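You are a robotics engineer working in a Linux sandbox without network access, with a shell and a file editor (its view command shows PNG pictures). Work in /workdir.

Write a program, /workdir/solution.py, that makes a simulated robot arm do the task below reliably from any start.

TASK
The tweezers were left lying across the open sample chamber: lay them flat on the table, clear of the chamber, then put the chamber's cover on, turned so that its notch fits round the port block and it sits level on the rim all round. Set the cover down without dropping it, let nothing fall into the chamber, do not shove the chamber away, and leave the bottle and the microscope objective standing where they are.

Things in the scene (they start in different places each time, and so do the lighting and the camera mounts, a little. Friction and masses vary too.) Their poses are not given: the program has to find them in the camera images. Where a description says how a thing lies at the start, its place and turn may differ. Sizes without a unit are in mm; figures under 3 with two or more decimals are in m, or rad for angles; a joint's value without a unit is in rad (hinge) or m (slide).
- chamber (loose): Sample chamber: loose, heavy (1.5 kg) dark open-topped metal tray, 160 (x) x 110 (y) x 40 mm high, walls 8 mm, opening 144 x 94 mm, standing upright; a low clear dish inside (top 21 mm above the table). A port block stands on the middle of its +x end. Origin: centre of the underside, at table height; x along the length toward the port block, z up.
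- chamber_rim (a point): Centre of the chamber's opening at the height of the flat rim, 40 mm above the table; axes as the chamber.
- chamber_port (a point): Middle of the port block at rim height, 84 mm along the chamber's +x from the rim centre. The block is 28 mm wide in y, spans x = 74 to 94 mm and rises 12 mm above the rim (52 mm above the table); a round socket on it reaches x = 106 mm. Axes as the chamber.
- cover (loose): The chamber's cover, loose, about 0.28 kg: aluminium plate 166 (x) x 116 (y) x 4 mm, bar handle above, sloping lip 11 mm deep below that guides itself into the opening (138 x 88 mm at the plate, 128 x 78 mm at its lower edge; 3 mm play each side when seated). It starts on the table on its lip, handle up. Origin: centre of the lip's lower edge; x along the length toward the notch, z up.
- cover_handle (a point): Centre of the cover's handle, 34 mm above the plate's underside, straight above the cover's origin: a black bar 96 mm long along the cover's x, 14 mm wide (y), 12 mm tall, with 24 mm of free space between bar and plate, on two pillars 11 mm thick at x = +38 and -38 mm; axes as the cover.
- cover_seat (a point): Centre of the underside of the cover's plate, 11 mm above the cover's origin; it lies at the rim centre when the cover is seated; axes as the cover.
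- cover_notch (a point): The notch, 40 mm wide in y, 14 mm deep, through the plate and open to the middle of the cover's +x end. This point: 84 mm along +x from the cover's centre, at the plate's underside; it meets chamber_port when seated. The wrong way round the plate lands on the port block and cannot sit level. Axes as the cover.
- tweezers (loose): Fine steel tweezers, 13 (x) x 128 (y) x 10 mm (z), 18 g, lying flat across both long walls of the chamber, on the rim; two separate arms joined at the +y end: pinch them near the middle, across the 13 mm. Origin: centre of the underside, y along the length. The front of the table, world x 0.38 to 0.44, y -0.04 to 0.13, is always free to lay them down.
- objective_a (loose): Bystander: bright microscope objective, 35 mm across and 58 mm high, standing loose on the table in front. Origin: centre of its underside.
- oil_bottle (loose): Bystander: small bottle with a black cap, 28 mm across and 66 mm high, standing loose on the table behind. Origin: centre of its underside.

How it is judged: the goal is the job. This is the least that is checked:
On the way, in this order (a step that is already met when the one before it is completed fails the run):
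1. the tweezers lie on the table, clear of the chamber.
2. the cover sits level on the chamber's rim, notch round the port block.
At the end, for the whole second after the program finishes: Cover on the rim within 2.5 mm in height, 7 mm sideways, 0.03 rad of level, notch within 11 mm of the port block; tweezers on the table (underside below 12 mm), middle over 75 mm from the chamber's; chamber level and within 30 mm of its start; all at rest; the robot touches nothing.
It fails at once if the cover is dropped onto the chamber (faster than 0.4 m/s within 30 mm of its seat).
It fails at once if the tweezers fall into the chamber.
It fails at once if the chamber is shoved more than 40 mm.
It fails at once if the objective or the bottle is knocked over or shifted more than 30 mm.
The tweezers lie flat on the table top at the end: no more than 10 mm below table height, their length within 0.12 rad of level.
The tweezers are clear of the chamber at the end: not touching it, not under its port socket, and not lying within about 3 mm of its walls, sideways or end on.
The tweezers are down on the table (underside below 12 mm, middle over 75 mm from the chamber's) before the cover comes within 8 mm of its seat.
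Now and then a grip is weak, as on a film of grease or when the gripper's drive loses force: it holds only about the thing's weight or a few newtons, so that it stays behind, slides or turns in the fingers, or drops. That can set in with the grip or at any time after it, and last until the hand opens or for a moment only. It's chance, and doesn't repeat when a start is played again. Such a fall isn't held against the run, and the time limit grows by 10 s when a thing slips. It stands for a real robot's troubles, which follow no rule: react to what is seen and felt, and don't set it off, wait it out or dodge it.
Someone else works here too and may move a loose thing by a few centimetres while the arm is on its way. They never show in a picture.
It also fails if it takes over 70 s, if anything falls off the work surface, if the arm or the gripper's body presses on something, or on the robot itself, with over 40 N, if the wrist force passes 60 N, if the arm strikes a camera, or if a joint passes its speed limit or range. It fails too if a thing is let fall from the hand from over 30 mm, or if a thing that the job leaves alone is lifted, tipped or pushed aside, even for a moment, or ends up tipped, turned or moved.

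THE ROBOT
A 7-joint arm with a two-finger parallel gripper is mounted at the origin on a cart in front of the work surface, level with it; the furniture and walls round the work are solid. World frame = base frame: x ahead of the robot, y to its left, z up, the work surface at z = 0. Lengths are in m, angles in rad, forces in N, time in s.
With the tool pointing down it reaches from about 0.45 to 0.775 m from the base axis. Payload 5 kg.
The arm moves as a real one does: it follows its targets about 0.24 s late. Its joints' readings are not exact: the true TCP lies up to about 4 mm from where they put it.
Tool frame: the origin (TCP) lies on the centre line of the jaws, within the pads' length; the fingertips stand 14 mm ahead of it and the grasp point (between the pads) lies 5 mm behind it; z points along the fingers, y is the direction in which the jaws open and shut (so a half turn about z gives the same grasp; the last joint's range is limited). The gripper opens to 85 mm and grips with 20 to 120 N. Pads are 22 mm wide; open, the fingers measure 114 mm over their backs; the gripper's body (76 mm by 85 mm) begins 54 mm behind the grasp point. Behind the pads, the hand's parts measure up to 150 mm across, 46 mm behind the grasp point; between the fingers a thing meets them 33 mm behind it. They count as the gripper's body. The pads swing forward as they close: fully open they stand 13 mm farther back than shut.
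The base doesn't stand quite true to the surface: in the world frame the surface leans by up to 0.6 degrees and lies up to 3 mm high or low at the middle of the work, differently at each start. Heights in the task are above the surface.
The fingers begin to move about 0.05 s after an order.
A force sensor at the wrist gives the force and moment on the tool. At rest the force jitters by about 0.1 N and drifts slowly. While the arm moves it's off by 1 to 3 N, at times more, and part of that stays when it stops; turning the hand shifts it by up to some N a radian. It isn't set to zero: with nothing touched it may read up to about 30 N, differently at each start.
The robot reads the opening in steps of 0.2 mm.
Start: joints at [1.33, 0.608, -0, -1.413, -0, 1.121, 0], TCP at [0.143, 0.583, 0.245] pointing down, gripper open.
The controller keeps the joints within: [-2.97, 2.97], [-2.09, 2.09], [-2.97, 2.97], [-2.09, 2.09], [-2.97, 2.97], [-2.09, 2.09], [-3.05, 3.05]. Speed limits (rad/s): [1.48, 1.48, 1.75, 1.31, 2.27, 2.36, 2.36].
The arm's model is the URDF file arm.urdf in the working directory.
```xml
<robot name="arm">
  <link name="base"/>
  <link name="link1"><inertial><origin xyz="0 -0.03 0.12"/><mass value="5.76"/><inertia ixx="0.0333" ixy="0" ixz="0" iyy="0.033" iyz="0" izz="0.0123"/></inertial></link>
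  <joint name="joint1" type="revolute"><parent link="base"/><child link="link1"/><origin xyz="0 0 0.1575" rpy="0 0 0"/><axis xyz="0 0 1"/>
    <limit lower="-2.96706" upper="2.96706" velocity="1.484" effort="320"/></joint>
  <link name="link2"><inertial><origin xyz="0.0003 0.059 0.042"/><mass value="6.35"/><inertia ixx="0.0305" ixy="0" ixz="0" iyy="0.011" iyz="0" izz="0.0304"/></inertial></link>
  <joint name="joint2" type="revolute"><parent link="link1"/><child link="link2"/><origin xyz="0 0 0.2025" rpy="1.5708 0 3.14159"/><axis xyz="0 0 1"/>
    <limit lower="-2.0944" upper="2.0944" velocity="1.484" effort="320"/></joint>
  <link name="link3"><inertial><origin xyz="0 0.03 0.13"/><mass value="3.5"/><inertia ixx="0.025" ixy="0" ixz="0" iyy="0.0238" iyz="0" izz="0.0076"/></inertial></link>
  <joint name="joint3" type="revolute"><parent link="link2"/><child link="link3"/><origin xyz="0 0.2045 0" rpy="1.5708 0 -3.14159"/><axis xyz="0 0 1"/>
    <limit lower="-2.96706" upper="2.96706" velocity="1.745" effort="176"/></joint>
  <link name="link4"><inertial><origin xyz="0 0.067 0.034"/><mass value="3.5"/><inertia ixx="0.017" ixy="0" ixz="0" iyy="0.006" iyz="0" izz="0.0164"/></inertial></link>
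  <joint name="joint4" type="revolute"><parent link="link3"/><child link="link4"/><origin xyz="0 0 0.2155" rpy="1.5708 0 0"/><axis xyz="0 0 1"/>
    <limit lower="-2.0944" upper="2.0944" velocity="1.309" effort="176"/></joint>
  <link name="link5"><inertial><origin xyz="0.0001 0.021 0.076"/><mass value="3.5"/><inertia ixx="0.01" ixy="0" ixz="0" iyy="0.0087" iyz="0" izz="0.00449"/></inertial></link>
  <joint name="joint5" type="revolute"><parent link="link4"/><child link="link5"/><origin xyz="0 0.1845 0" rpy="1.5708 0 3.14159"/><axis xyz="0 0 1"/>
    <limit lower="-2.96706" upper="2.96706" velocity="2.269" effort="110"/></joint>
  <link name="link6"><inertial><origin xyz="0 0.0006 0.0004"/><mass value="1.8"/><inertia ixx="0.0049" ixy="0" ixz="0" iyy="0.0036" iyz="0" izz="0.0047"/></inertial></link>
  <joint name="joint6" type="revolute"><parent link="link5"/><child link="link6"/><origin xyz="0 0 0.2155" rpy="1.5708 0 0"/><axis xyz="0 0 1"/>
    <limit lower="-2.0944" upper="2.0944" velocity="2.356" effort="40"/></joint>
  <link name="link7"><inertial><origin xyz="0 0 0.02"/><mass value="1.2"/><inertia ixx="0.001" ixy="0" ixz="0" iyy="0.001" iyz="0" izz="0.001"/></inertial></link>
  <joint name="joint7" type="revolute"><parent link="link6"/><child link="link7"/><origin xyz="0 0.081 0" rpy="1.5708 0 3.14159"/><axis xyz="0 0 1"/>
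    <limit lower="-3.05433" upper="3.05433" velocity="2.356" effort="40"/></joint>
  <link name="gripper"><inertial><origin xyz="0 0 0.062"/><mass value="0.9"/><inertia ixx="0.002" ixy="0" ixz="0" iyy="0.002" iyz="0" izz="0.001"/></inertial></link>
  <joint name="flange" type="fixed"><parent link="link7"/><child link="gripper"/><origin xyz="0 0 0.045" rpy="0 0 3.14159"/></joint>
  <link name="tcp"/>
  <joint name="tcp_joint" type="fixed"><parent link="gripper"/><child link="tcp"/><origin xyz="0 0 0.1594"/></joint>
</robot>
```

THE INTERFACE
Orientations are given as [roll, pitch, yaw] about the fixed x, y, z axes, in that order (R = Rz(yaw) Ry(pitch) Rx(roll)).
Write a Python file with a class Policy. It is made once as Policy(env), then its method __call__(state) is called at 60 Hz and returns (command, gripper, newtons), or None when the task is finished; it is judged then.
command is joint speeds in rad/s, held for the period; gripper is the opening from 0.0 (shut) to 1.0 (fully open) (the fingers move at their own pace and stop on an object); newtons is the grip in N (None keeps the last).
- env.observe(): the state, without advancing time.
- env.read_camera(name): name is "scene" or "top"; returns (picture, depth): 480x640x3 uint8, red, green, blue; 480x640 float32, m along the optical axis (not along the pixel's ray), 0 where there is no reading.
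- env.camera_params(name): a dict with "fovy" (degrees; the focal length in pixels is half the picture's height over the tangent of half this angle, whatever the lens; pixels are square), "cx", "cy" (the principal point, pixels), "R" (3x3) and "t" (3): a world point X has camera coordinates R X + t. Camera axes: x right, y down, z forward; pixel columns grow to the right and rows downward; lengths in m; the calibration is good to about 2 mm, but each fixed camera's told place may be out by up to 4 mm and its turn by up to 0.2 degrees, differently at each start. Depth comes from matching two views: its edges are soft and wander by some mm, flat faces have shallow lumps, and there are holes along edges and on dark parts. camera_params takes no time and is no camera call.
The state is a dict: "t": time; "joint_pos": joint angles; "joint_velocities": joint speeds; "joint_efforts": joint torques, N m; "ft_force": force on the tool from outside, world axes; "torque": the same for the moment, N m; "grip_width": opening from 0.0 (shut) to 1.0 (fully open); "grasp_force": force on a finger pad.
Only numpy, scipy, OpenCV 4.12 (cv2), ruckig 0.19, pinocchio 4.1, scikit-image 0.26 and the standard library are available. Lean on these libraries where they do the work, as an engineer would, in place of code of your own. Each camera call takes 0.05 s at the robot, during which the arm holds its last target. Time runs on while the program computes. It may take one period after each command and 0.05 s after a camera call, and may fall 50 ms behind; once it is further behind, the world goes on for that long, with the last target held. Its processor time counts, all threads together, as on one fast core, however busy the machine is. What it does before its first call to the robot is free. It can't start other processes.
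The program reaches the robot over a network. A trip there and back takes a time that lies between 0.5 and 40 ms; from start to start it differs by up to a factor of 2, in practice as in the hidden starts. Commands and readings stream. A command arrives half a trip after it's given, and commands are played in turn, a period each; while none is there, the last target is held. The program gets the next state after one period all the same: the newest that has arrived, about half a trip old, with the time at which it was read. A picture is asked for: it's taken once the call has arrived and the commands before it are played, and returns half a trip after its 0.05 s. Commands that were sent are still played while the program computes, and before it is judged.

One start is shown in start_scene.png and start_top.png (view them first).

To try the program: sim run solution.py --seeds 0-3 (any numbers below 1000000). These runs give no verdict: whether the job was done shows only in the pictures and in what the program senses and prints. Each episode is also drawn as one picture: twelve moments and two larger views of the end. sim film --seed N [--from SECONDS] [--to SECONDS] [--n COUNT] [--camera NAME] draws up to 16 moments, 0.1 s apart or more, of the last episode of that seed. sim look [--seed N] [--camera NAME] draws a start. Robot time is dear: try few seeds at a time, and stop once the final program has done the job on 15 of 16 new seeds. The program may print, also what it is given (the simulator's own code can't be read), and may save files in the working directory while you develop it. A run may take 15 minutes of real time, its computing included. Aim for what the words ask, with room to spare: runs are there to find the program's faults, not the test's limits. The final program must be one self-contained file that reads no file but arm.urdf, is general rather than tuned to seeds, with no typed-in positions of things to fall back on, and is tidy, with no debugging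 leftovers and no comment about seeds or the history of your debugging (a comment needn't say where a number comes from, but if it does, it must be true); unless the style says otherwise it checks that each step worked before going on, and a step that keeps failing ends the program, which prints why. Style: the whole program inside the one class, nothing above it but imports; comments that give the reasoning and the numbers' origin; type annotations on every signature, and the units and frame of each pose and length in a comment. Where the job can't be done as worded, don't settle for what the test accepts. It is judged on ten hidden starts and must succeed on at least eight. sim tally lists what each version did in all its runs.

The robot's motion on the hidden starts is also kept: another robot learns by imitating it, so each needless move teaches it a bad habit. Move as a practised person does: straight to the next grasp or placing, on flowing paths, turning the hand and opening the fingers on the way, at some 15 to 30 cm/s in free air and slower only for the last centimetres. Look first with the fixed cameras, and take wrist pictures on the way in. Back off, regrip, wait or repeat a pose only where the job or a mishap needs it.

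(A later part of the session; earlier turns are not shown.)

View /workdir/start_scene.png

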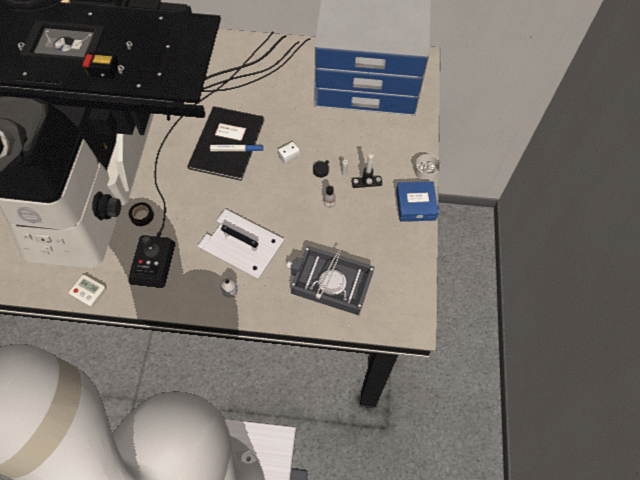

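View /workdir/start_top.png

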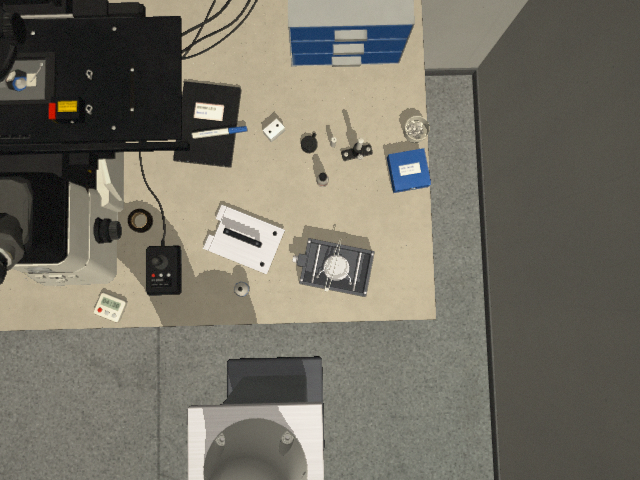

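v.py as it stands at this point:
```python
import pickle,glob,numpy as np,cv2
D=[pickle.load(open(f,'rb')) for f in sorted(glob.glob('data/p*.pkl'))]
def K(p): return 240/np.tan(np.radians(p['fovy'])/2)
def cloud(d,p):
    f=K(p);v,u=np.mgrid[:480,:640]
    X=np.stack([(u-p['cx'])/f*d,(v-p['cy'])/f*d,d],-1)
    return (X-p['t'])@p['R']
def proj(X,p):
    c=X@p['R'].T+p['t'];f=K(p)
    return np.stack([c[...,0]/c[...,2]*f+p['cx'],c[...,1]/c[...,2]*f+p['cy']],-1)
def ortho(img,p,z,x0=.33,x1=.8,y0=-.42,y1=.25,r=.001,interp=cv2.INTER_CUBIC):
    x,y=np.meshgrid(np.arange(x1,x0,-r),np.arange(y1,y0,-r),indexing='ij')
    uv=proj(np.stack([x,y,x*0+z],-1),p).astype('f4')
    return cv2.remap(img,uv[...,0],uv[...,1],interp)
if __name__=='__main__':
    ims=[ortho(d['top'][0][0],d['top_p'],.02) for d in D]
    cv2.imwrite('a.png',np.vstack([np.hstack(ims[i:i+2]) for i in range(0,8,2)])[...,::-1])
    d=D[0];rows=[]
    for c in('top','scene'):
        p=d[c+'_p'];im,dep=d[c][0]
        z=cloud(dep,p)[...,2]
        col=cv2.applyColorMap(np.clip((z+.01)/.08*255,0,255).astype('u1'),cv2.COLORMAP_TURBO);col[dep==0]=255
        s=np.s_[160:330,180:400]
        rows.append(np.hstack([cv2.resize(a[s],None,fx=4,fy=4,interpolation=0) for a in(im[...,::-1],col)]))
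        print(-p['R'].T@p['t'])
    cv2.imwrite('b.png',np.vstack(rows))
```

```bash
cd /workdir; cat > solution.py <<'E'
from collections import deque
from collections.abc import Callable, Generator, Sequence
from typing import Any, NamedTuple

import cv2
import numpy as np
import pinocchio as pin
import ruckig


class Policy:
    Command = tuple[np.ndarray, float, float]
    Steps = Generator[Command, None, Any]

    class Failure(Exception):
        pass

    class View(NamedTuple):
        light: np.ndarray
        depth: np.ndarray
        projection: np.ndarray
        eye: np.ndarray

    class Fit(NamedTuple):
        pose: np.ndarray
        quality: float
        seen: float

    class Stroke(NamedTuple):
        start: float
        progress: ruckig.Trajectory
        delta: np.ndarray

    PERIOD = 1 / 60
    RIM = 0.040
    LIP = 0.011
    HANDLE = 0.045
    FINGERTIP = 0.014
    TRAVEL = 0.100
    CARRY = 0.122
    LAY_DOWN = np.array([0.422, 0.05])
    BENCH = np.array([[0.33, -0.48], [0.78, 0.24]])
    CELL = 0.004
    MIDDLE = np.array([0.55, -0.10])

    def __init__(self, env: Any) -> None:
        cv2.setNumThreads(1)
        self.env = env
        self.arm = pin.buildModelFromUrdf("arm.urdf")
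        self.arm_data = self.arm.createData()
        self.tcp_frame = self.arm.getFrameId("tcp")
        self.cover_probes = self.model_cover()
        self.tweezers_probes = self.model_tweezers()
        self.chamber_marks = self.model_chamber_marks()
        self.stencils = {name: self.model_stencils(name) for name in ("chamber", "cover")}
        self.lens, self.rays, self.eyes = {}, {}, {}
        for name in ("top", "scene"):
            self.calibrate(name, env.camera_params(name))
        self.plane = np.zeros(3)
        self.exposure = {}
        self.state = env.observe()
        self.joints = np.array(self.state["joint_pos"], float)
        self.goal = self.tcp(self.joints)
        self.wrist_zero = self.goal[3] + self.joints[6] - self.joints[0]
        self.strokes = []
        self.clock = 0.0
        self.opening, self.newtons = 0.085, 30.0
        self.forces = deque(maxlen=15)
        self.script = self.job()

    def __call__(self, state: dict[str, Any]) -> Command | None:
        self.state = state
        self.forces.append(np.array(state["ft_force"]))
        try:
            return next(self.script, None)
        except self.Failure as why:
            print(f"Giving up: {why}")
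            return None

    # ------------------------------------------------------------------ job
    def job(self) -> Steps:
        self.survey()
        yield from self.move_tweezers()
        yield from self.move_cover()

    def move_tweezers(self) -> Steps:
        yaw = self.wrist_choice(self.tweezers, self.tweezers[3] + np.pi / 2)
        hover = np.array([*self.tweezers[:2], self.TRAVEL, yaw])
        self.opening = 0.045
        self.stroke([0.36, 0.24, 0.2, (self.goal[3] + yaw) / 2])
        yield from self.finish(0.5)
        self.stroke(hover)
        yield from self.finish(0.1)
        view = self.look("scene")
        self.chamber = self.track([view], self.model_chamber, self.chamber).pose
        self.tweezers = self.find_tweezers_on_rim([view]).pose
        yaw = self.wrist_choice(self.tweezers, self.tweezers[3] + np.pi / 2)
        self.stroke([*self.tweezers[:2], self.tweezers[2] + self.FINGERTIP - 0.002, yaw], 0.12)
        yield from self.finish()
        yield from self.pause(0.3)
        self.opening = 0.0
        yield from self.pause(0.8)
        self.stroke([*self.goal[:2], self.TRAVEL, self.goal[3]], 0.15)
        yield from self.finish(0.3)
        yaw = self.wrist_choice(self.LAY_DOWN, np.pi / 2 + np.pi / 2 + np.pi / 2)
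        yaw = self.wrist_choice(self.LAY_DOWN, np.pi / 2)
        self.stroke([*self.LAY_DOWN, self.TRAVEL, yaw])
        yield from self.finish(0.3)
        z = self.table(self.LAY_DOWN) + self.FINGERTIP
        self.stroke([*self.LAY_DOWN, z + 0.012, yaw], 0.2)
        yield from self.finish(0.1)
        self.stroke([*self.LAY_DOWN, z - 0.012, yaw], 0.012)
        yield from self.pause(0.35)
        zero = np.mean(list(self.forces)[-4:], 0)
        while self.strokes and self.forces[-1][2] - zero[2] < 4:
            yield self.tick()
        self.halt()
        yield from self.pause(0.3)
        self.opening = 0.04
        yield from self.pause(0.4)
        self.stroke([*self.goal[:2], self.TRAVEL, self.goal[3]], 0.2)
        yield from self.finish(0.3)

    def move_cover(self) -> Steps:
        yaw, turn = self.cover_turns()
        self.stroke([*self.cover[:2], self.TRAVEL, yaw])
        yield from self.finish(0.1)
        view = self.look("scene")
        self.look("top")
        self.cover = self.track([view], self.model_cover_from, self.cover).pose
        self.chamber = self.track([view], self.model_chamber, self.chamber).pose
        yaw, turn = self.cover_turns()
        self.stroke([*self.cover[:2], self.cover[2] + self.HANDLE - 0.005, yaw], 0.12)
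        yield from self.finish()
        yield from self.pause(0.3)
        self.opening, self.newtons = 0.0, 60.0
        yield from self.pause(0.8)
        held = self.cover - self.goal
        self.stroke([*self.goal[:2], self.CARRY, self.goal[3]], 0.15)
        yield from self.finish(0.3)
        self.stroke([*self.chamber[:2], self.CARRY, yaw + turn])
        yield from self.finish()
        yield from self.pause(0.4)
        view = self.look("scene")
        self.look("top")
        hand = self.tcp(self.env.observe()["joint_pos"])
        cover = self.fit([view], self.model_cover_from, hand + held, (0.016, 0.016, 0.05), (0.004, 0.004, 0.05)).pose
        self.chamber = self.track([self.hide_cover(view, cover)], self.model_chamber, self.chamber).pose
        seat = hand + self.chamber - cover + [0, 0, self.RIM - self.LIP, 0]
        seat[3] = hand[3] + self.wrap(self.chamber[3] - cover[3])
        print("correction", (seat - self.goal).round(4))
        self.stroke([*seat[:2], self.goal[2], seat[3]])
        self.stroke(seat + [0, 0, 0.008, 0], 0.06)
        yield from self.finish(0.1)
        self.stroke(seat - [0, 0, 0.006, 0], 0.012)
        yield from self.pause(0.2)
        zero = np.mean(list(self.forces)[-4:], 0)
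        while self.strokes and self.forces[-1][2] - zero[2] < 6:
            yield self.tick()
        self.halt()
        print("seat miss", self.goal - seat)
        yield from self.pause(0.3)
        self.opening = 0.045
        yield from self.pause(0.4)
        self.stroke(self.goal + [0, 0, 0.08, 0], 0.2)
        yield from self.finish()
        yield from self.pause(0.2)
        view = self.look("scene")
        self.look("top")
        cover = self.track([view], self.model_cover_from, self.chamber + [0, 0, self.RIM - self.LIP, 0]).pose
        print("final", cover - self.chamber)

    def cover_turns(self) -> tuple[float, float]:
        turn = self.wrap(self.chamber[3] - self.cover[3])
        options = []
        for k in range(-3, 4):
            yaw = self.cover[3] + k * np.pi
            for way in (turn, turn - np.sign(turn) * 2 * np.pi):
                if max(abs(self.wrist(self.cover, yaw)), abs(self.wrist(self.chamber, yaw + way))) < 2.85:
                    options.append((abs(yaw - self.goal[3]) + abs(way), yaw, way))
        return min(options)[1:]

    def wrist(self, place: np.ndarray, yaw: float) -> float:
        return np.arctan2(place[1], place[0]) - yaw + self.wrist_zero

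    def wrist_choice(self, place: np.ndarray, yaw: float) -> float:
        yaws = yaw + np.pi * np.arange(-4, 5)
        yaws = yaws[abs(self.wrist(place, yaws)) < 2.85]
        return yaws[np.argmin(abs(yaws - self.goal[3]))]

    # ------------------------------------------------------------------ motion
    def tcp(self, joints: np.ndarray) -> np.ndarray:
        pin.framesForwardKinematics(self.arm, self.arm_data, np.asarray(joints, float))
        frame = self.arm_data.oMf[self.tcp_frame]
        yaw = np.arctan2(frame.rotation[1, 0], frame.rotation[0, 0])
        if hasattr(self, "goal"):
            yaw = self.goal[3] + self.wrap(yaw - self.goal[3])
        return np.array([*frame.translation, yaw])

    def solve(self, pose: np.ndarray) -> np.ndarray:
        rotation = pin.rpy.rpyToMatrix(np.pi, 0.0, pose[3])
        joints, free = self.joints.copy(), [0, 1, 3, 4, 5, 6]
        for _ in range(2):
            jacobian = pin.computeFrameJacobian(self.arm, self.arm_data, joints, self.tcp_frame, pin.LOCAL_WORLD_ALIGNED)
            frame = pin.updateFramePlacement(self.arm, self.arm_data, self.tcp_frame)
            error = np.r_[pose[:3] - frame.translation, pin.log3(rotation @ frame.rotation.T)]
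            joints[free] += np.linalg.solve(jacobian[:, free], error)
        return np.clip(joints, self.arm.lowerPositionLimit + 0.015, self.arm.upperPositionLimit - 0.015)

    def stroke(self, pose: Sequence[float], speed: float = 0.28) -> None:
        delta = np.asarray(pose, float) - self.goal
        length = max(np.linalg.norm(delta[:3]), abs(delta[3]) * 0.2, 1e-6)
        order = ruckig.InputParameter(1)
        order.current_position, order.target_position = [0.0], [1.0]
        order.max_velocity, order.max_acceleration, order.max_jerk = [speed / length], [0.9 / length], [6.0 / length]
        progress = ruckig.Trajectory(1)
        ruckig.Ruckig(1).calculate(order, progress)
        self.strokes.append(self.Stroke(self.clock, progress, delta))
        self.goal = self.goal + delta

    def target(self) -> np.ndarray:
        pose = self.goal.copy()
        for start, progress, delta in self.strokes:
            pose -= delta * (1 - progress.at_time(self.clock - start)[0][0])
        return pose

    def tick(self) -> Command:
        self.clock += self.PERIOD
        self.strokes = [s for s in self.strokes if s.start + s.progress.duration > self.clock]
        speeds = (self.solve(self.target()) - self.joints) / self.PERIOD
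        speeds /= max(1.0, np.max(abs(speeds) / (0.85 * self.arm.velocityLimit)))
        self.joints += speeds * self.PERIOD
        return speeds, self.opening / 0.085, self.newtons

    def finish(self, lead: float = 0.0) -> Steps:
        while any(s.start + s.progress.duration > self.clock + lead for s in self.strokes):
            yield self.tick()

    def pause(self, seconds: float) -> Steps:
        for _ in range(round(seconds / self.PERIOD)):
            yield self.tick()

    def halt(self) -> None:
        self.strokes = []
        self.goal = self.tcp(self.state["joint_pos"])

    @staticmethod
    def wrap(angle: float) -> float:
        return (angle + np.pi) % (2 * np.pi) - np.pi

    # ------------------------------------------------------------------ cameras
    def calibrate(self, name: str, params: dict[str, Any]) -> None:
        focal = 240 / np.tan(np.radians(params["fovy"]) / 2)
        lens = np.array([[focal, 0, params["cx"]], [0, focal, params["cy"]], [0, 0, 1]])
        rotation = np.array(params["R"])
        self.lens[name] = lens @ rotation
        self.eyes[name] = -rotation.T @ np.array(params["t"])
        rows, columns = np.mgrid[:480, :640]
        pixels = np.stack([columns, rows, np.ones_like(rows)], -1)
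        self.rays[name] = (pixels @ np.linalg.inv(self.lens[name]).T).astype(np.float32)

    def projection(self, name: str) -> np.ndarray:
        return np.c_[self.lens[name], -self.lens[name] @ self.eyes[name]]

    def look(self, name: str) -> View:
        return self.develop(name, *self.env.read_camera(name))

    def develop(self, name: str, picture: np.ndarray, depth: np.ndarray) -> View:
        light = cv2.GaussianBlur(picture[..., 2].astype(np.float32), (3, 3), 0.6) / self.exposure[name]
        tall = (depth > 0) & (self.eyes[name][2] + depth * self.rays[name][..., 2] > 0.16)
        light[cv2.dilate(tall.astype(np.uint8), np.ones((5, 5), np.uint8)) > 0] = np.nan
        return self.View(light, depth, self.projection(name), self.eyes[name])

    def table(self, place: np.ndarray) -> float:
        return (place[..., :2] - self.MIDDLE) @ self.plane[:2] + self.plane[2]

    def bench_points(self, name: str, picture: np.ndarray, depth: np.ndarray) -> tuple[np.ndarray, np.ndarray]:
        points = self.rays[name][100:360, 100:500] * depth[100:360, 100:500, None] + self.eyes[name].astype(np.float32)
        x, y, z = np.moveaxis(points, -1, 0)
        (x0, y0), (x1, y1) = self.BENCH
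        keep = (x > x0) & (x < x1) & (y > y0) & (y < y1) & (z < 0.11)
        return points[keep], picture[100:360, 100:500, 2][keep]

    def survey(self) -> None:
        shots = {name: self.env.read_camera(name) for name in self.eyes}
        planes, cells, values = [], [], []
        shape = np.ceil((self.BENCH[1] - self.BENCH[0]) / self.CELL).astype(int) + 1
        for name, shot in shots.items():
            points, blue = self.bench_points(name, *shot)
            sparse = points[::11]
            design = np.c_[sparse[:, :2] - self.MIDDLE, np.ones(len(sparse))]
            flat = abs(sparse[:, 2]) < 0.02
            for _ in range(4):
                plane = np.linalg.lstsq(design[flat], sparse[flat, 2], rcond=None)[0]
                flat = abs(sparse[:, 2] - design @ plane) < 0.007
            planes.append(plane)
            self.exposure[name] = float(np.median(blue[::11][flat]))
            height = points[:, 2] - (points[:, :2] - self.MIDDLE) @ plane[:2] - plane[2]
            index = np.rint((points[:, :2] - self.BENCH[0]) / self.CELL).astype(int)
            cells.append(index[:, 0] * shape[1] + index[:, 1])
            values.append(np.clip([(height - 0.007) / 0.005, (height - 0.026) / 0.006, (0.65 - blue / self.exposure[name]) / 0.15], -1, 1))
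        self.plane = np.mean(planes, 0) * [0.85, 0.85, 0.25]
        cells, values = np.concatenate(cells), np.concatenate(values, 1)
        count = np.maximum(np.bincount(cells, minlength=shape.prod()), 1)
        maps = np.stack([np.bincount(cells, v, shape.prod()) / count for v in values], -1).reshape(*shape, 3).astype(np.float32)
        views = {name: self.develop(name, *shot) for name, shot in shots.items()}
        found = {}
        for thing, model in (("chamber", self.model_chamber), ("cover", self.model_cover_from)):
            rough = self.match_stencils(maps, thing)
            best = max((self.fit([views["top"]], model, rough + [0, 0, 0, flip], (0.012, 0.012, 0.1), (0.004, 0.004, 0.05)) for flip in (0, np.pi)), key=lambda f: f.quality)
            other = self.fit([views["scene"]], model, best.pose, (0.012, 0.012, 0.0), (0.004, 0.004, 0.05))
            found[thing] = np.array([best.pose, other.pose])
        gap = np.mean([poses[1, :2] - poses[0, :2] for poses in found.values()], 0)
        print("gap", [(poses[1] - poses[0]).round(4) for poses in found.values()])
        self.eyes["top"][:2] += 0.45 * gap
        self.eyes["scene"][:2] -= 0.55 * gap
        self.chamber, self.cover = ([0.55, 0.45] @ found[thing] for thing in ("chamber", "cover"))
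        views = [view._replace(projection=self.projection(name)) for name, view in views.items()]
        self.tweezers = self.find_tweezers_on_rim(views).pose

    def match_stencils(self, maps: np.ndarray, thing: str) -> np.ndarray:
        best = (-np.inf, 0.0, (0, 0))
        for yaw, stencil in self.stencils[thing]:
            _, score, _, (column, row) = cv2.minMaxLoc(cv2.matchTemplate(maps, stencil, cv2.TM_CCORR))
            best = max(best, (score, yaw, (row, column)))
        place = self.BENCH[0] + (np.array(best[2]) + len(stencil) // 2) * self.CELL
        return np.array([*place, self.table(place), best[1]])

    def model_stencils(self, thing: str) -> list[tuple[float, np.ndarray]]:
        across, along = np.meshgrid(*[np.arange(-26, 27) * self.CELL] * 2)
        stencils = []
        for yaw in np.arange(20) * np.pi / 20:
            x = abs(along * np.cos(yaw) + across * np.sin(yaw))
            y = abs(across * np.cos(yaw) - along * np.sin(yaw))
            outside = np.maximum(x - 0.081, y - 0.056)
            body, surround = 1.0 * (outside < -0.002), 1.0 * ((outside > 0.006) & (outside < 0.018))
            if thing == "chamber":
                rim, dish = (outside < 0) & (outside > -0.009), np.hypot(x, y) < 0.031
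                layers = [body - surround, 2 * rim - 0.5 * (outside < -0.016) - surround, body - 2 * dish - surround]
            else:
                handle = (x < 0.048) & (y < 0.007)
                layers = [body - 2 * surround, 5 * handle - 0.5 * body, 6 * handle - body]
            stencils.append((yaw, np.stack(layers, -1).astype(np.float32)))
        return stencils

    # ------------------------------------------------------------------ models
    @staticmethod
    def edge(corners: Sequence[Sequence[float]], z: float, spacing: float, left: float = 3.0, right: float = 3.0) -> np.ndarray:
        probes = []
        for a, b in zip(np.array(corners[:-1], float), np.array(corners[1:], float)):
            length = np.linalg.norm(b - a)
            count = max(1, round(length / spacing))
            normal = np.array([a[1] - b[1], b[0] - a[0]]) / length
            for share in (np.arange(count) + 0.5) / count:
                point = a + share * (b - a)
                probes.append([[*(point + left * normal), z], [*(point - right * normal), z]])
        return np.array(probes) / 1000

    def line(self, corners: Sequence[Sequence[float]], z: float, spacing: float, side: float) -> np.ndarray:
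        return np.concatenate([self.edge(corners, z, spacing, 0, s) for s in (side, -side)])

    @staticmethod
    def spot(centre: Sequence[float], radius: float, count: int) -> np.ndarray:
        angles = (np.arange(count) + 0.5) * 2 * np.pi / count
        ring = centre + radius * np.c_[np.cos(angles), np.sin(angles), np.zeros(count)]
        return np.stack([np.tile(centre, (count, 1)), ring], 1) / 1000

    def model_cover(self) -> np.ndarray:
        outline = [(-83, -58), (83, -58), (83, -20), (69, -20), (69, 20), (83, 20), (83, 58), (-83, 58), (-83, -58)]
        handle = [(-48, -7), (-48, 7), (48, 7), (48, -7), (-48, -7)]
        holes = [self.spot((-63.5, y, 15.5), 8.5, 8)[:, ::-1] for y in (-40, 40)]
        return np.concatenate([self.edge(outline, 15, 8, 2.5, 2.5), self.edge(handle, 49, 10), *holes])

    def model_cover_from(self, eye: np.ndarray) -> np.ndarray:
        return self.cover_probes

    def model_chamber_marks(self) -> np.ndarray:
        screws = [self.spot((x, y, 40.5), 4.5, 4) for x in (-76, 76) for y in (-46, 46)]
        rails = [self.line([(x, -42), (x, 42)], 19, 14, 5) for x in (-50, 50)]
        circle = [(31 * np.cos(a), 31 * np.sin(a)) for a in np.linspace(0, 2 * np.pi, 15)]
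        return np.concatenate([*screws, *rails, self.edge(circle, 16, 14)])

    def model_chamber(self, eye: np.ndarray) -> np.ndarray:
        sides = [((-80, 55), (80, 55), 40), ((80, -55), (-80, -55), 40), ((-80, -55), (-80, 55), 40),
                 ((80, 55), (80, 20), 40), ((80, -20), (80, -55), 40),
                 ((82, 14), (94, 14), 52), ((94, 14), (94, -14), 52), ((94, -14), (82, -14), 52)]
        probes = [self.chamber_marks]
        for a, b, top in sides:
            side = self.edge([a, b], top, 7 if top == 40 else 4, 2.5, 2.5)
            if (eye - side[0, 0]) @ (side[0, 0] - side[0, 1]) > 0:
                if top != 40:
                    continue
                side[..., 2] = 0
            probes.append(side)
        return np.concatenate(probes)

    def model_tweezers(self) -> np.ndarray:
        arms = [self.line([(s * 4, 54), (s * 5.6, 15), (s * 5.2, -12), (s * 2.2, -58)], 8, 5, 4.5) for s in (-1, 1)]
        return np.concatenate([*arms, self.spot((0, 60, 10), 9, 10)])

    def model_tweezers_from(self, eye: np.ndarray) -> np.ndarray:
        return self.tweezers_probes

    # ------------------------------------------------------------------ fitting
    @staticmethod
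    def frames(poses: np.ndarray) -> np.ndarray:
        frames = np.tile(np.eye(4), (len(poses), 1, 1))
        frames[:, 0, 0] = frames[:, 1, 1] = np.cos(poses[:, 3])
        frames[:, 1, 0] = np.sin(poses[:, 3])
        frames[:, 0, 1] = -frames[:, 1, 0]
        frames[:, :3, 3] = poses[:, :3]
        return frames

    def contrasts(self, view: View, probes: np.ndarray, poses: np.ndarray) -> np.ndarray:
        points = np.c_[probes.transpose(1, 0, 2).reshape(-1, 3), np.ones(2 * len(probes))].T.astype(np.float32)
        u, v, w = (view.projection @ self.frames(poses)).transpose(1, 0, 2).astype(np.float32) @ points
        light = cv2.remap(view.light, u / w, v / w, cv2.INTER_LINEAR, borderValue=np.nan)
        step = light[:, :len(probes)] - light[:, len(probes):]
        return step / (abs(step) + 0.2)

    def grid(self, centre: np.ndarray, reach: Sequence[float], step: Sequence[float]) -> np.ndarray:
        axes = [np.arange(-round(r / s), round(r / s) + 1) * s for r, s in zip(reach, step)]
        x, y, yaw = (a.ravel() for a in np.meshgrid(*axes))
        cos, sin = np.cos(centre[3]), np.sin(centre[3])
        return centre + np.c_[cos * x - sin * y, sin * x + cos * y, 0 * x, yaw]

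    def fit(self, views: Sequence[View], model: Callable[[np.ndarray], np.ndarray], guess: np.ndarray, reach: Sequence[float], step: Sequence[float]) -> Fit:
        to_thing = np.linalg.inv(self.frames(guess[None])[0])
        probes = [model((to_thing @ [*view.eye, 1])[:3]) for view in views]
        pose, step = guess, np.array(step)
        for _ in range(5):
            poses = self.grid(pose, reach, step)
            scores = np.concatenate([sum(cv2.patchNaNs(self.contrasts(v, p, batch), 0).sum(1) for v, p in zip(views, probes)) for batch in np.array_split(poses, len(poses) // 256 + 1)])
            pose, reach, step = poses[np.argmax(scores)], step, step / 2
        final = np.concatenate([self.contrasts(v, p, pose[None])[0] for v, p in zip(views, probes)])
        seen = np.isfinite(final)
        return self.Fit(pose, float(final[seen].sum() / max(seen.sum(), 1)), float(seen.mean()))

    def track(self, views: Sequence[View], model: Callable[[np.ndarray], np.ndarray], last: np.ndarray) -> Fit:
        return self.fit(views, model, last, (0.052, 0.052, 0.24), (0.004, 0.004, 0.06))

    def find_tweezers_on_rim(self, views: Sequence[View]) -> Fit:
        return self.fit(views, self.model_tweezers_from, self.chamber + [0, 0, self.RIM, 0], (0.05, 0.016, 0.4), (0.0025, 0.004, 0.05))

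    def hide_cover(self, view: View, cover: np.ndarray) -> View:
        corners = np.array([[x, y, z, 1] for x in (-0.087, 0.087) for y in (-0.062, 0.062) for z in (0.008, 0.016)])
        pixels = corners @ (view.projection @ self.frames(cover[None])[0]).T
        hull = cv2.convexHull(np.rint(pixels[:, :2] / pixels[:, 2:]).astype(np.int32))
        return view._replace(light=cv2.fillConvexPoly(view.light.copy(), hull, np.nan))
E
sed -i '/np.pi \/ 2 + np.pi \/ 2 + np.pi/d' solution.py
cat > off.py <<'E'
from v import *
import time,solution
np.set_printoptions(precision=4,suppress=True,linewidth=200)
class Env:
    def __init__(s,d): s.d=d
    def camera_params(s,c): return s.d[c+'_p']
    def read_camera(s,c): return s.d[c][0]
    def observe(s): return dict(joint_pos=np.array([1.33,.608,0,-1.413,0,1.121,0]),t=0)
class P(solution.Policy):
    def fit(s,views,model,*a):
        t=time.process_time();f=super().fit(views,model,*a);print('   ',model.__name__,len(views),f.pose,round(f.quality,2),round(f.seen,2),'%.0fms'%(1e3*(time.process_time()-t)));return f
def draw(p,im,name,items,S=4):
    im=cv2.resize(im[150:340,160:440,::-1],None,fx=S,fy=S,interpolation=cv2.INTER_CUBIC)
    for pr,pose,col in items:
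        X=np.c_[pr.mean(1) if pr is not p.tweezers_probes else pr[:,0],np.ones(len(pr))]@(p.projection(name)@p.frames(pose[None])[0]).T
        for u,v in X[:,:2]/X[:,2:]: cv2.circle(im,(int((u-160+.5)*S),int((v-150+.5)*S)),1,col,-1)
    return im
if __name__=='__main__':
  ims=[]
  for d in D:
    p=P(Env(d));t=time.process_time();p.survey();print(time.process_time()-t,p.goal,p.plane)
    v=p.look('scene');p.find_tweezers_on_rim([v]);p.find_tweezers_on_rim([p.look('top')]);p.track([v],p.model_chamber,p.chamber)
    ims.append(draw(p,d['top'][0][0],'top',[(p.tweezers_probes,p.tweezers,(0,0,255)),(p.cover_probes,p.cover,(255,0,0)),(p.model_chamber(np.array([0,0,1])),p.chamber,(0,255,0))],3))
  cv2.imwrite('a.png',np.vstack([np.hstack(ims[i:i+2]) for i in range(0,8,2)]))
E
OMP_NUM_THREADS=1 OPENBLAS_NUM_THREADS=1 python off.py
```

View /workdir/a.png

```text
    model_chamber 1 [ 0.5908 -0.2248 -0.0011  1.6279] 0.54 1.0 4ms
    model_chamber 1 [ 0.5908 -0.2251 -0.0011  4.7726] 0.49 1.0 3ms
    model_chamber 1 [ 0.595  -0.2281 -0.0011  1.6279] 0.52 1.0 3ms
    model_cover_from 1 [ 0.5877 -0.0314 -0.0006  0.05  ] 0.62 1.0 2ms
    model_cover_from 1 [ 0.5877 -0.0314 -0.0006  3.1853] 0.44 1.0 2ms
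    model_cover_from 1 [ 0.5911 -0.0345 -0.0006  0.05  ] 0.6 1.0 2ms
gap [array([ 0.0042, -0.0033,  0.    ,  0.    ]), array([ 0.0034, -0.0031,  0.    ,  0.    ])]
    model_tweezers_from 2 [ 0.5908 -0.2461  0.0389  1.5466] 0.36 1.0 19ms
0.173138786 [0.1431 0.5826 0.2453 1.33  ] [-0.0031  0.0026 -0.0006]
    model_tweezers_from 1 [ 0.5908 -0.2457  0.0389  1.5404] 0.44 1.0 10ms
    model_tweezers_from 1 [ 0.5906 -0.269   0.0389  1.6185] 0.31 1.0 10ms
    model_chamber 1 [ 0.5927 -0.2263 -0.0011  1.6316] 0.52 1.0 14ms
    model_chamber 1 [ 0.6183 -0.0816  0.0017  2.9908] 0.51 1.0 3ms
    model_chamber 1 [ 0.6185 -0.0816  0.0017  6.1386] 0.55 1.0 2ms
    model_chamber 1 [ 0.6128 -0.0755  0.0017  6.1292] 0.59 1.0 2ms
    model_cover_from 1 [ 0.4418 -0.173   0.0001  1.5802] 0.48 1.0 2ms
    model_cover_from 1 [ 0.442  -0.1728  0.0001  4.7218] 0.69 1.0 2ms
    model_cover_from 1 [ 0.4357 -0.1686  0.0001  4.7186] 0.71 1.0 2ms
gap [array([-0.0057,  0.0061,  0.    , -0.0094]), array([-0.0063,  0.0042,  0.    , -0.0031])]
    model_tweezers_from 2 [ 0.623  -0.0784  0.0417  6.0906] 0.33 1.0 20ms
0.17775978800000003 [0.1431 0.5826 0.2453 1.33  ] [0.0053 0.0075 0.0012]
    model_tweezers_from 1 [ 0.6222 -0.0786  0.0417  6.0813] 0.41 1.0 10ms
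    model_tweezers_from 1 [ 0.6549 -0.0867  0.0417  6.1406] 0.31 1.0 9ms
    model_chamber 1 [ 0.616  -0.0784  0.0017  6.1306] 0.59 1.0 13ms
    model_chamber 1 [ 0.5534 -0.267  -0.      1.0402] 0.66 1.0 4ms
    model_chamber 1 [ 0.5534 -0.267  -0.      4.1849] 0.59 1.0 3ms
    model_chamber 1 [ 0.5539 -0.2641 -0.      1.0433] 0.65 1.0 2ms
    model_cover_from 1 [0.6109 0.0894 0.0008 0.6854] 0.37 1.0 3ms
    model_cover_from 1 [0.5995 0.0802 0.0008 3.827 ] 0.61 1.0 2ms
    model_cover_from 1 [0.5996 0.082  0.0008 3.8239] 0.65 1.0 2ms
gap [array([0.0005, 0.0029, 0.    , 0.0031]), array([ 0.0002,  0.0018,  0.    , -0.0031])]
    model_tweezers_from 2 [ 0.5461 -0.2791  0.04    1.001 ] 0.34 1.0 20ms
0.16820171500000003 [0.1431 0.5826 0.2453 1.33  ] [ 0.0138  0.0005 -0.0001]
    model_tweezers_from 1 [ 0.5456 -0.278   0.04    0.9978] 0.44 1.0 11ms
    model_tweezers_from 1 [ 0.5726 -0.2254  0.04    1.0603] 0.3 1.0 10ms
    model_chamber 1 [ 0.5539 -0.2653 -0.      1.0453] 0.65 1.0 13ms
    model_chamber 1 [ 0.5714 -0.0804  0.0006  0.2517] 0.57 1.0 5ms
    model_chamber 1 [ 0.5714 -0.0804  0.0006  3.3933] 0.53 1.0 3ms
    model_chamber 1 [ 0.566  -0.0794  0.0006  0.2517] 0.54 1.0 2ms
    model_cover_from 1 [ 0.5402 -0.3005 -0.0004  1.2848] 0.69 1.0 3ms
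    model_cover_from 1 [ 0.5404 -0.3005 -0.0004  4.4201] 0.49 1.0 2ms
    model_cover_from 1 [ 0.5332 -0.3003 -0.0004  1.2848] 0.71 1.0 1ms
gap [array([-0.0054,  0.0009,  0.    ,  0.    ]), array([-0.007 ,  0.0002,  0.    ,  0.    ])]
    model_tweezers_from 2 [ 0.5842 -0.0696  0.0406  0.4017] 0.33 1.0 17ms
0.16307756299999987 [0.1431 0.5826 0.2453 1.33  ] [0.0015 0.0043 0.0005]
    model_tweezers_from 1 [ 0.5849 -0.0709  0.0406  0.3892] 0.35 1.0 10ms
    model_tweezers_from 1 [ 0.5837 -0.0698  0.0406  0.4173] 0.35 1.0 10ms
    model_chamber 1 [ 0.5691 -0.0797  0.0006  0.2517] 0.54 1.0 14ms
    model_chamber 1 [ 0.4558 -0.3499 -0.0022  0.0915] 0.64 1.0 4ms
    model_chamber 1 [ 0.4555 -0.3499 -0.0022  3.2299] 0.57 1.0 3ms
    model_chamber 1 [ 0.4593 -0.3498 -0.0022  0.0946] 0.66 1.0 2ms
    model_cover_from 1 [ 0.5969 -0.0208  0.0005  1.0589] 0.4 1.0 2ms
    model_cover_from 1 [ 0.597  -0.0205  0.0005  4.2005] 0.59 1.0 2ms
    model_cover_from 1 [ 0.5985 -0.0194  0.0005  4.2005] 0.69 1.0 1ms
gap [array([0.0035, 0.0001, 0.    , 0.0031]), array([0.0015, 0.0012, 0.    , 0.    ])]
    model_tweezers_from 2 [ 0.4772 -0.3457  0.0378  0.0366] 0.29 1.0 18ms
0.14894915799999997 [0.1431 0.5826 0.2453 1.33  ] [ 0.0026  0.0073 -0.0002]
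    model_tweezers_from 1 [ 0.4776 -0.3455  0.0378  0.0335] 0.43 1.0 11ms
    model_tweezers_from 1 [ 0.4988 -0.3352  0.0378  0.1054] 0.28 1.0 9ms
    model_chamber 1 [ 0.4579 -0.3503 -0.0022  0.0929] 0.66 1.0 14ms
    model_chamber 1 [ 0.6094 -0.0305  0.0013  0.5494] 0.59 1.0 3ms
    model_chamber 1 [ 0.6094 -0.0305  0.0013  3.691 ] 0.57 1.0 3ms
    model_chamber 1 [ 0.6126 -0.0271  0.0013  0.5494] 0.59 1.0 2ms
    model_cover_from 1 [ 0.5171 -0.3197  0.001   1.2379] 0.54 1.0 2ms
    model_cover_from 1 [ 0.5171 -0.3199  0.001   4.3764] 0.36 1.0 2ms
    model_cover_from 1 [ 0.5198 -0.3156  0.001   1.2379] 0.64 1.0 2ms
gap [array([0.0032, 0.0034, 0.    , 0.    ]), array([0.0027, 0.0041, 0.    , 0.    ])]
    model_tweezers_from 2 [ 0.6021 -0.0405  0.0413  0.2869] 0.25 1.0 19ms
0.16233436199999995 [0.1431 0.5826 0.2453 1.33  ] [-0.0021  0.0016  0.0013]
    model_tweezers_from 1 [ 0.6016 -0.0404  0.0413  0.2775] 0.35 1.0 10ms
    model_tweezers_from 1 [ 0.6447 -0.008   0.0413  0.5525] 0.3 1.0 10ms
    model_chamber 1 [ 0.611  -0.0292  0.0013  0.5494] 0.59 1.0 14ms
    model_chamber 1 [ 0.5762 -0.0399  0.0005  0.2102] 0.65 1.0 3ms
    model_chamber 1 [ 0.5762 -0.0399  0.0005  3.3518] 0.62 1.0 2ms
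    model_chamber 1 [ 0.5781 -0.0392  0.0005  0.2165] 0.6 1.0 2ms
    model_cover_from 1 [ 0.4967 -0.3199  0.0013  2.1108] 0.58 1.0 2ms
    model_cover_from 1 [ 0.4965 -0.3197  0.0013  5.2524] 0.39 1.0 2ms
    model_cover_from 1 [ 0.4996 -0.3205  0.0013  2.117 ] 0.69 1.0 2ms
gap [array([0.0019, 0.0007, 0.    , 0.0063]), array([ 0.003 , -0.0006,  0.    ,  0.0063])]
    model_tweezers_from 2 [ 0.6168 -0.0325  0.0405  0.2255] 0.26 1.0 20ms
0.16861280499999998 [0.1431 0.5826 0.2453 1.33  ] [-0.0025 -0.002   0.0007]
    model_tweezers_from 1 [ 0.5787 -0.0346  0.0405  0.1599] 0.37 1.0 11ms
    model_tweezers_from 1 [ 0.6178 -0.0336  0.0405  0.2161] 0.32 1.0 11ms
    model_chamber 1 [ 0.5767 -0.0391  0.0005  0.213 ] 0.6 1.0 15ms
    model_chamber 1 [ 0.4733 -0.1571 -0.0013  0.7635] 0.65 1.0 4ms
    model_chamber 1 [ 0.4735 -0.1573 -0.0013  3.9082] 0.58 1.0 3ms
    model_chamber 1 [ 0.4696 -0.1565 -0.0013  0.7635] 0.65 1.0 3ms
    model_cover_from 1 [0.5991 0.0533 0.0014 0.4306] 0.66 1.0 2ms
    model_cover_from 1 [0.5993 0.0533 0.0014 3.5753] 0.45 1.0 2ms
    model_cover_from 1 [0.594  0.0523 0.0014 0.4275] 0.67 1.0 2ms
gap [array([-0.0037,  0.0006,  0.    ,  0.    ]), array([-0.0051, -0.001 ,  0.    , -0.0031])]
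    model_tweezers_from 2 [ 0.4723 -0.1591  0.0387  0.6323] 0.3 1.0 21ms
0.18217168999999966 [0.1431 0.5826 0.2453 1.33  ] [ 0.0056  0.0094 -0.0003]
    model_tweezers_from 1 [ 0.4736 -0.1597  0.0387  0.6166] 0.44 1.0 10ms
    model_tweezers_from 1 [ 0.4391 -0.1876  0.0387  0.7635] 0.29 1.0 10ms
    model_chamber 1 [ 0.472  -0.1565 -0.0013  0.7635] 0.65 1.0 15ms
```

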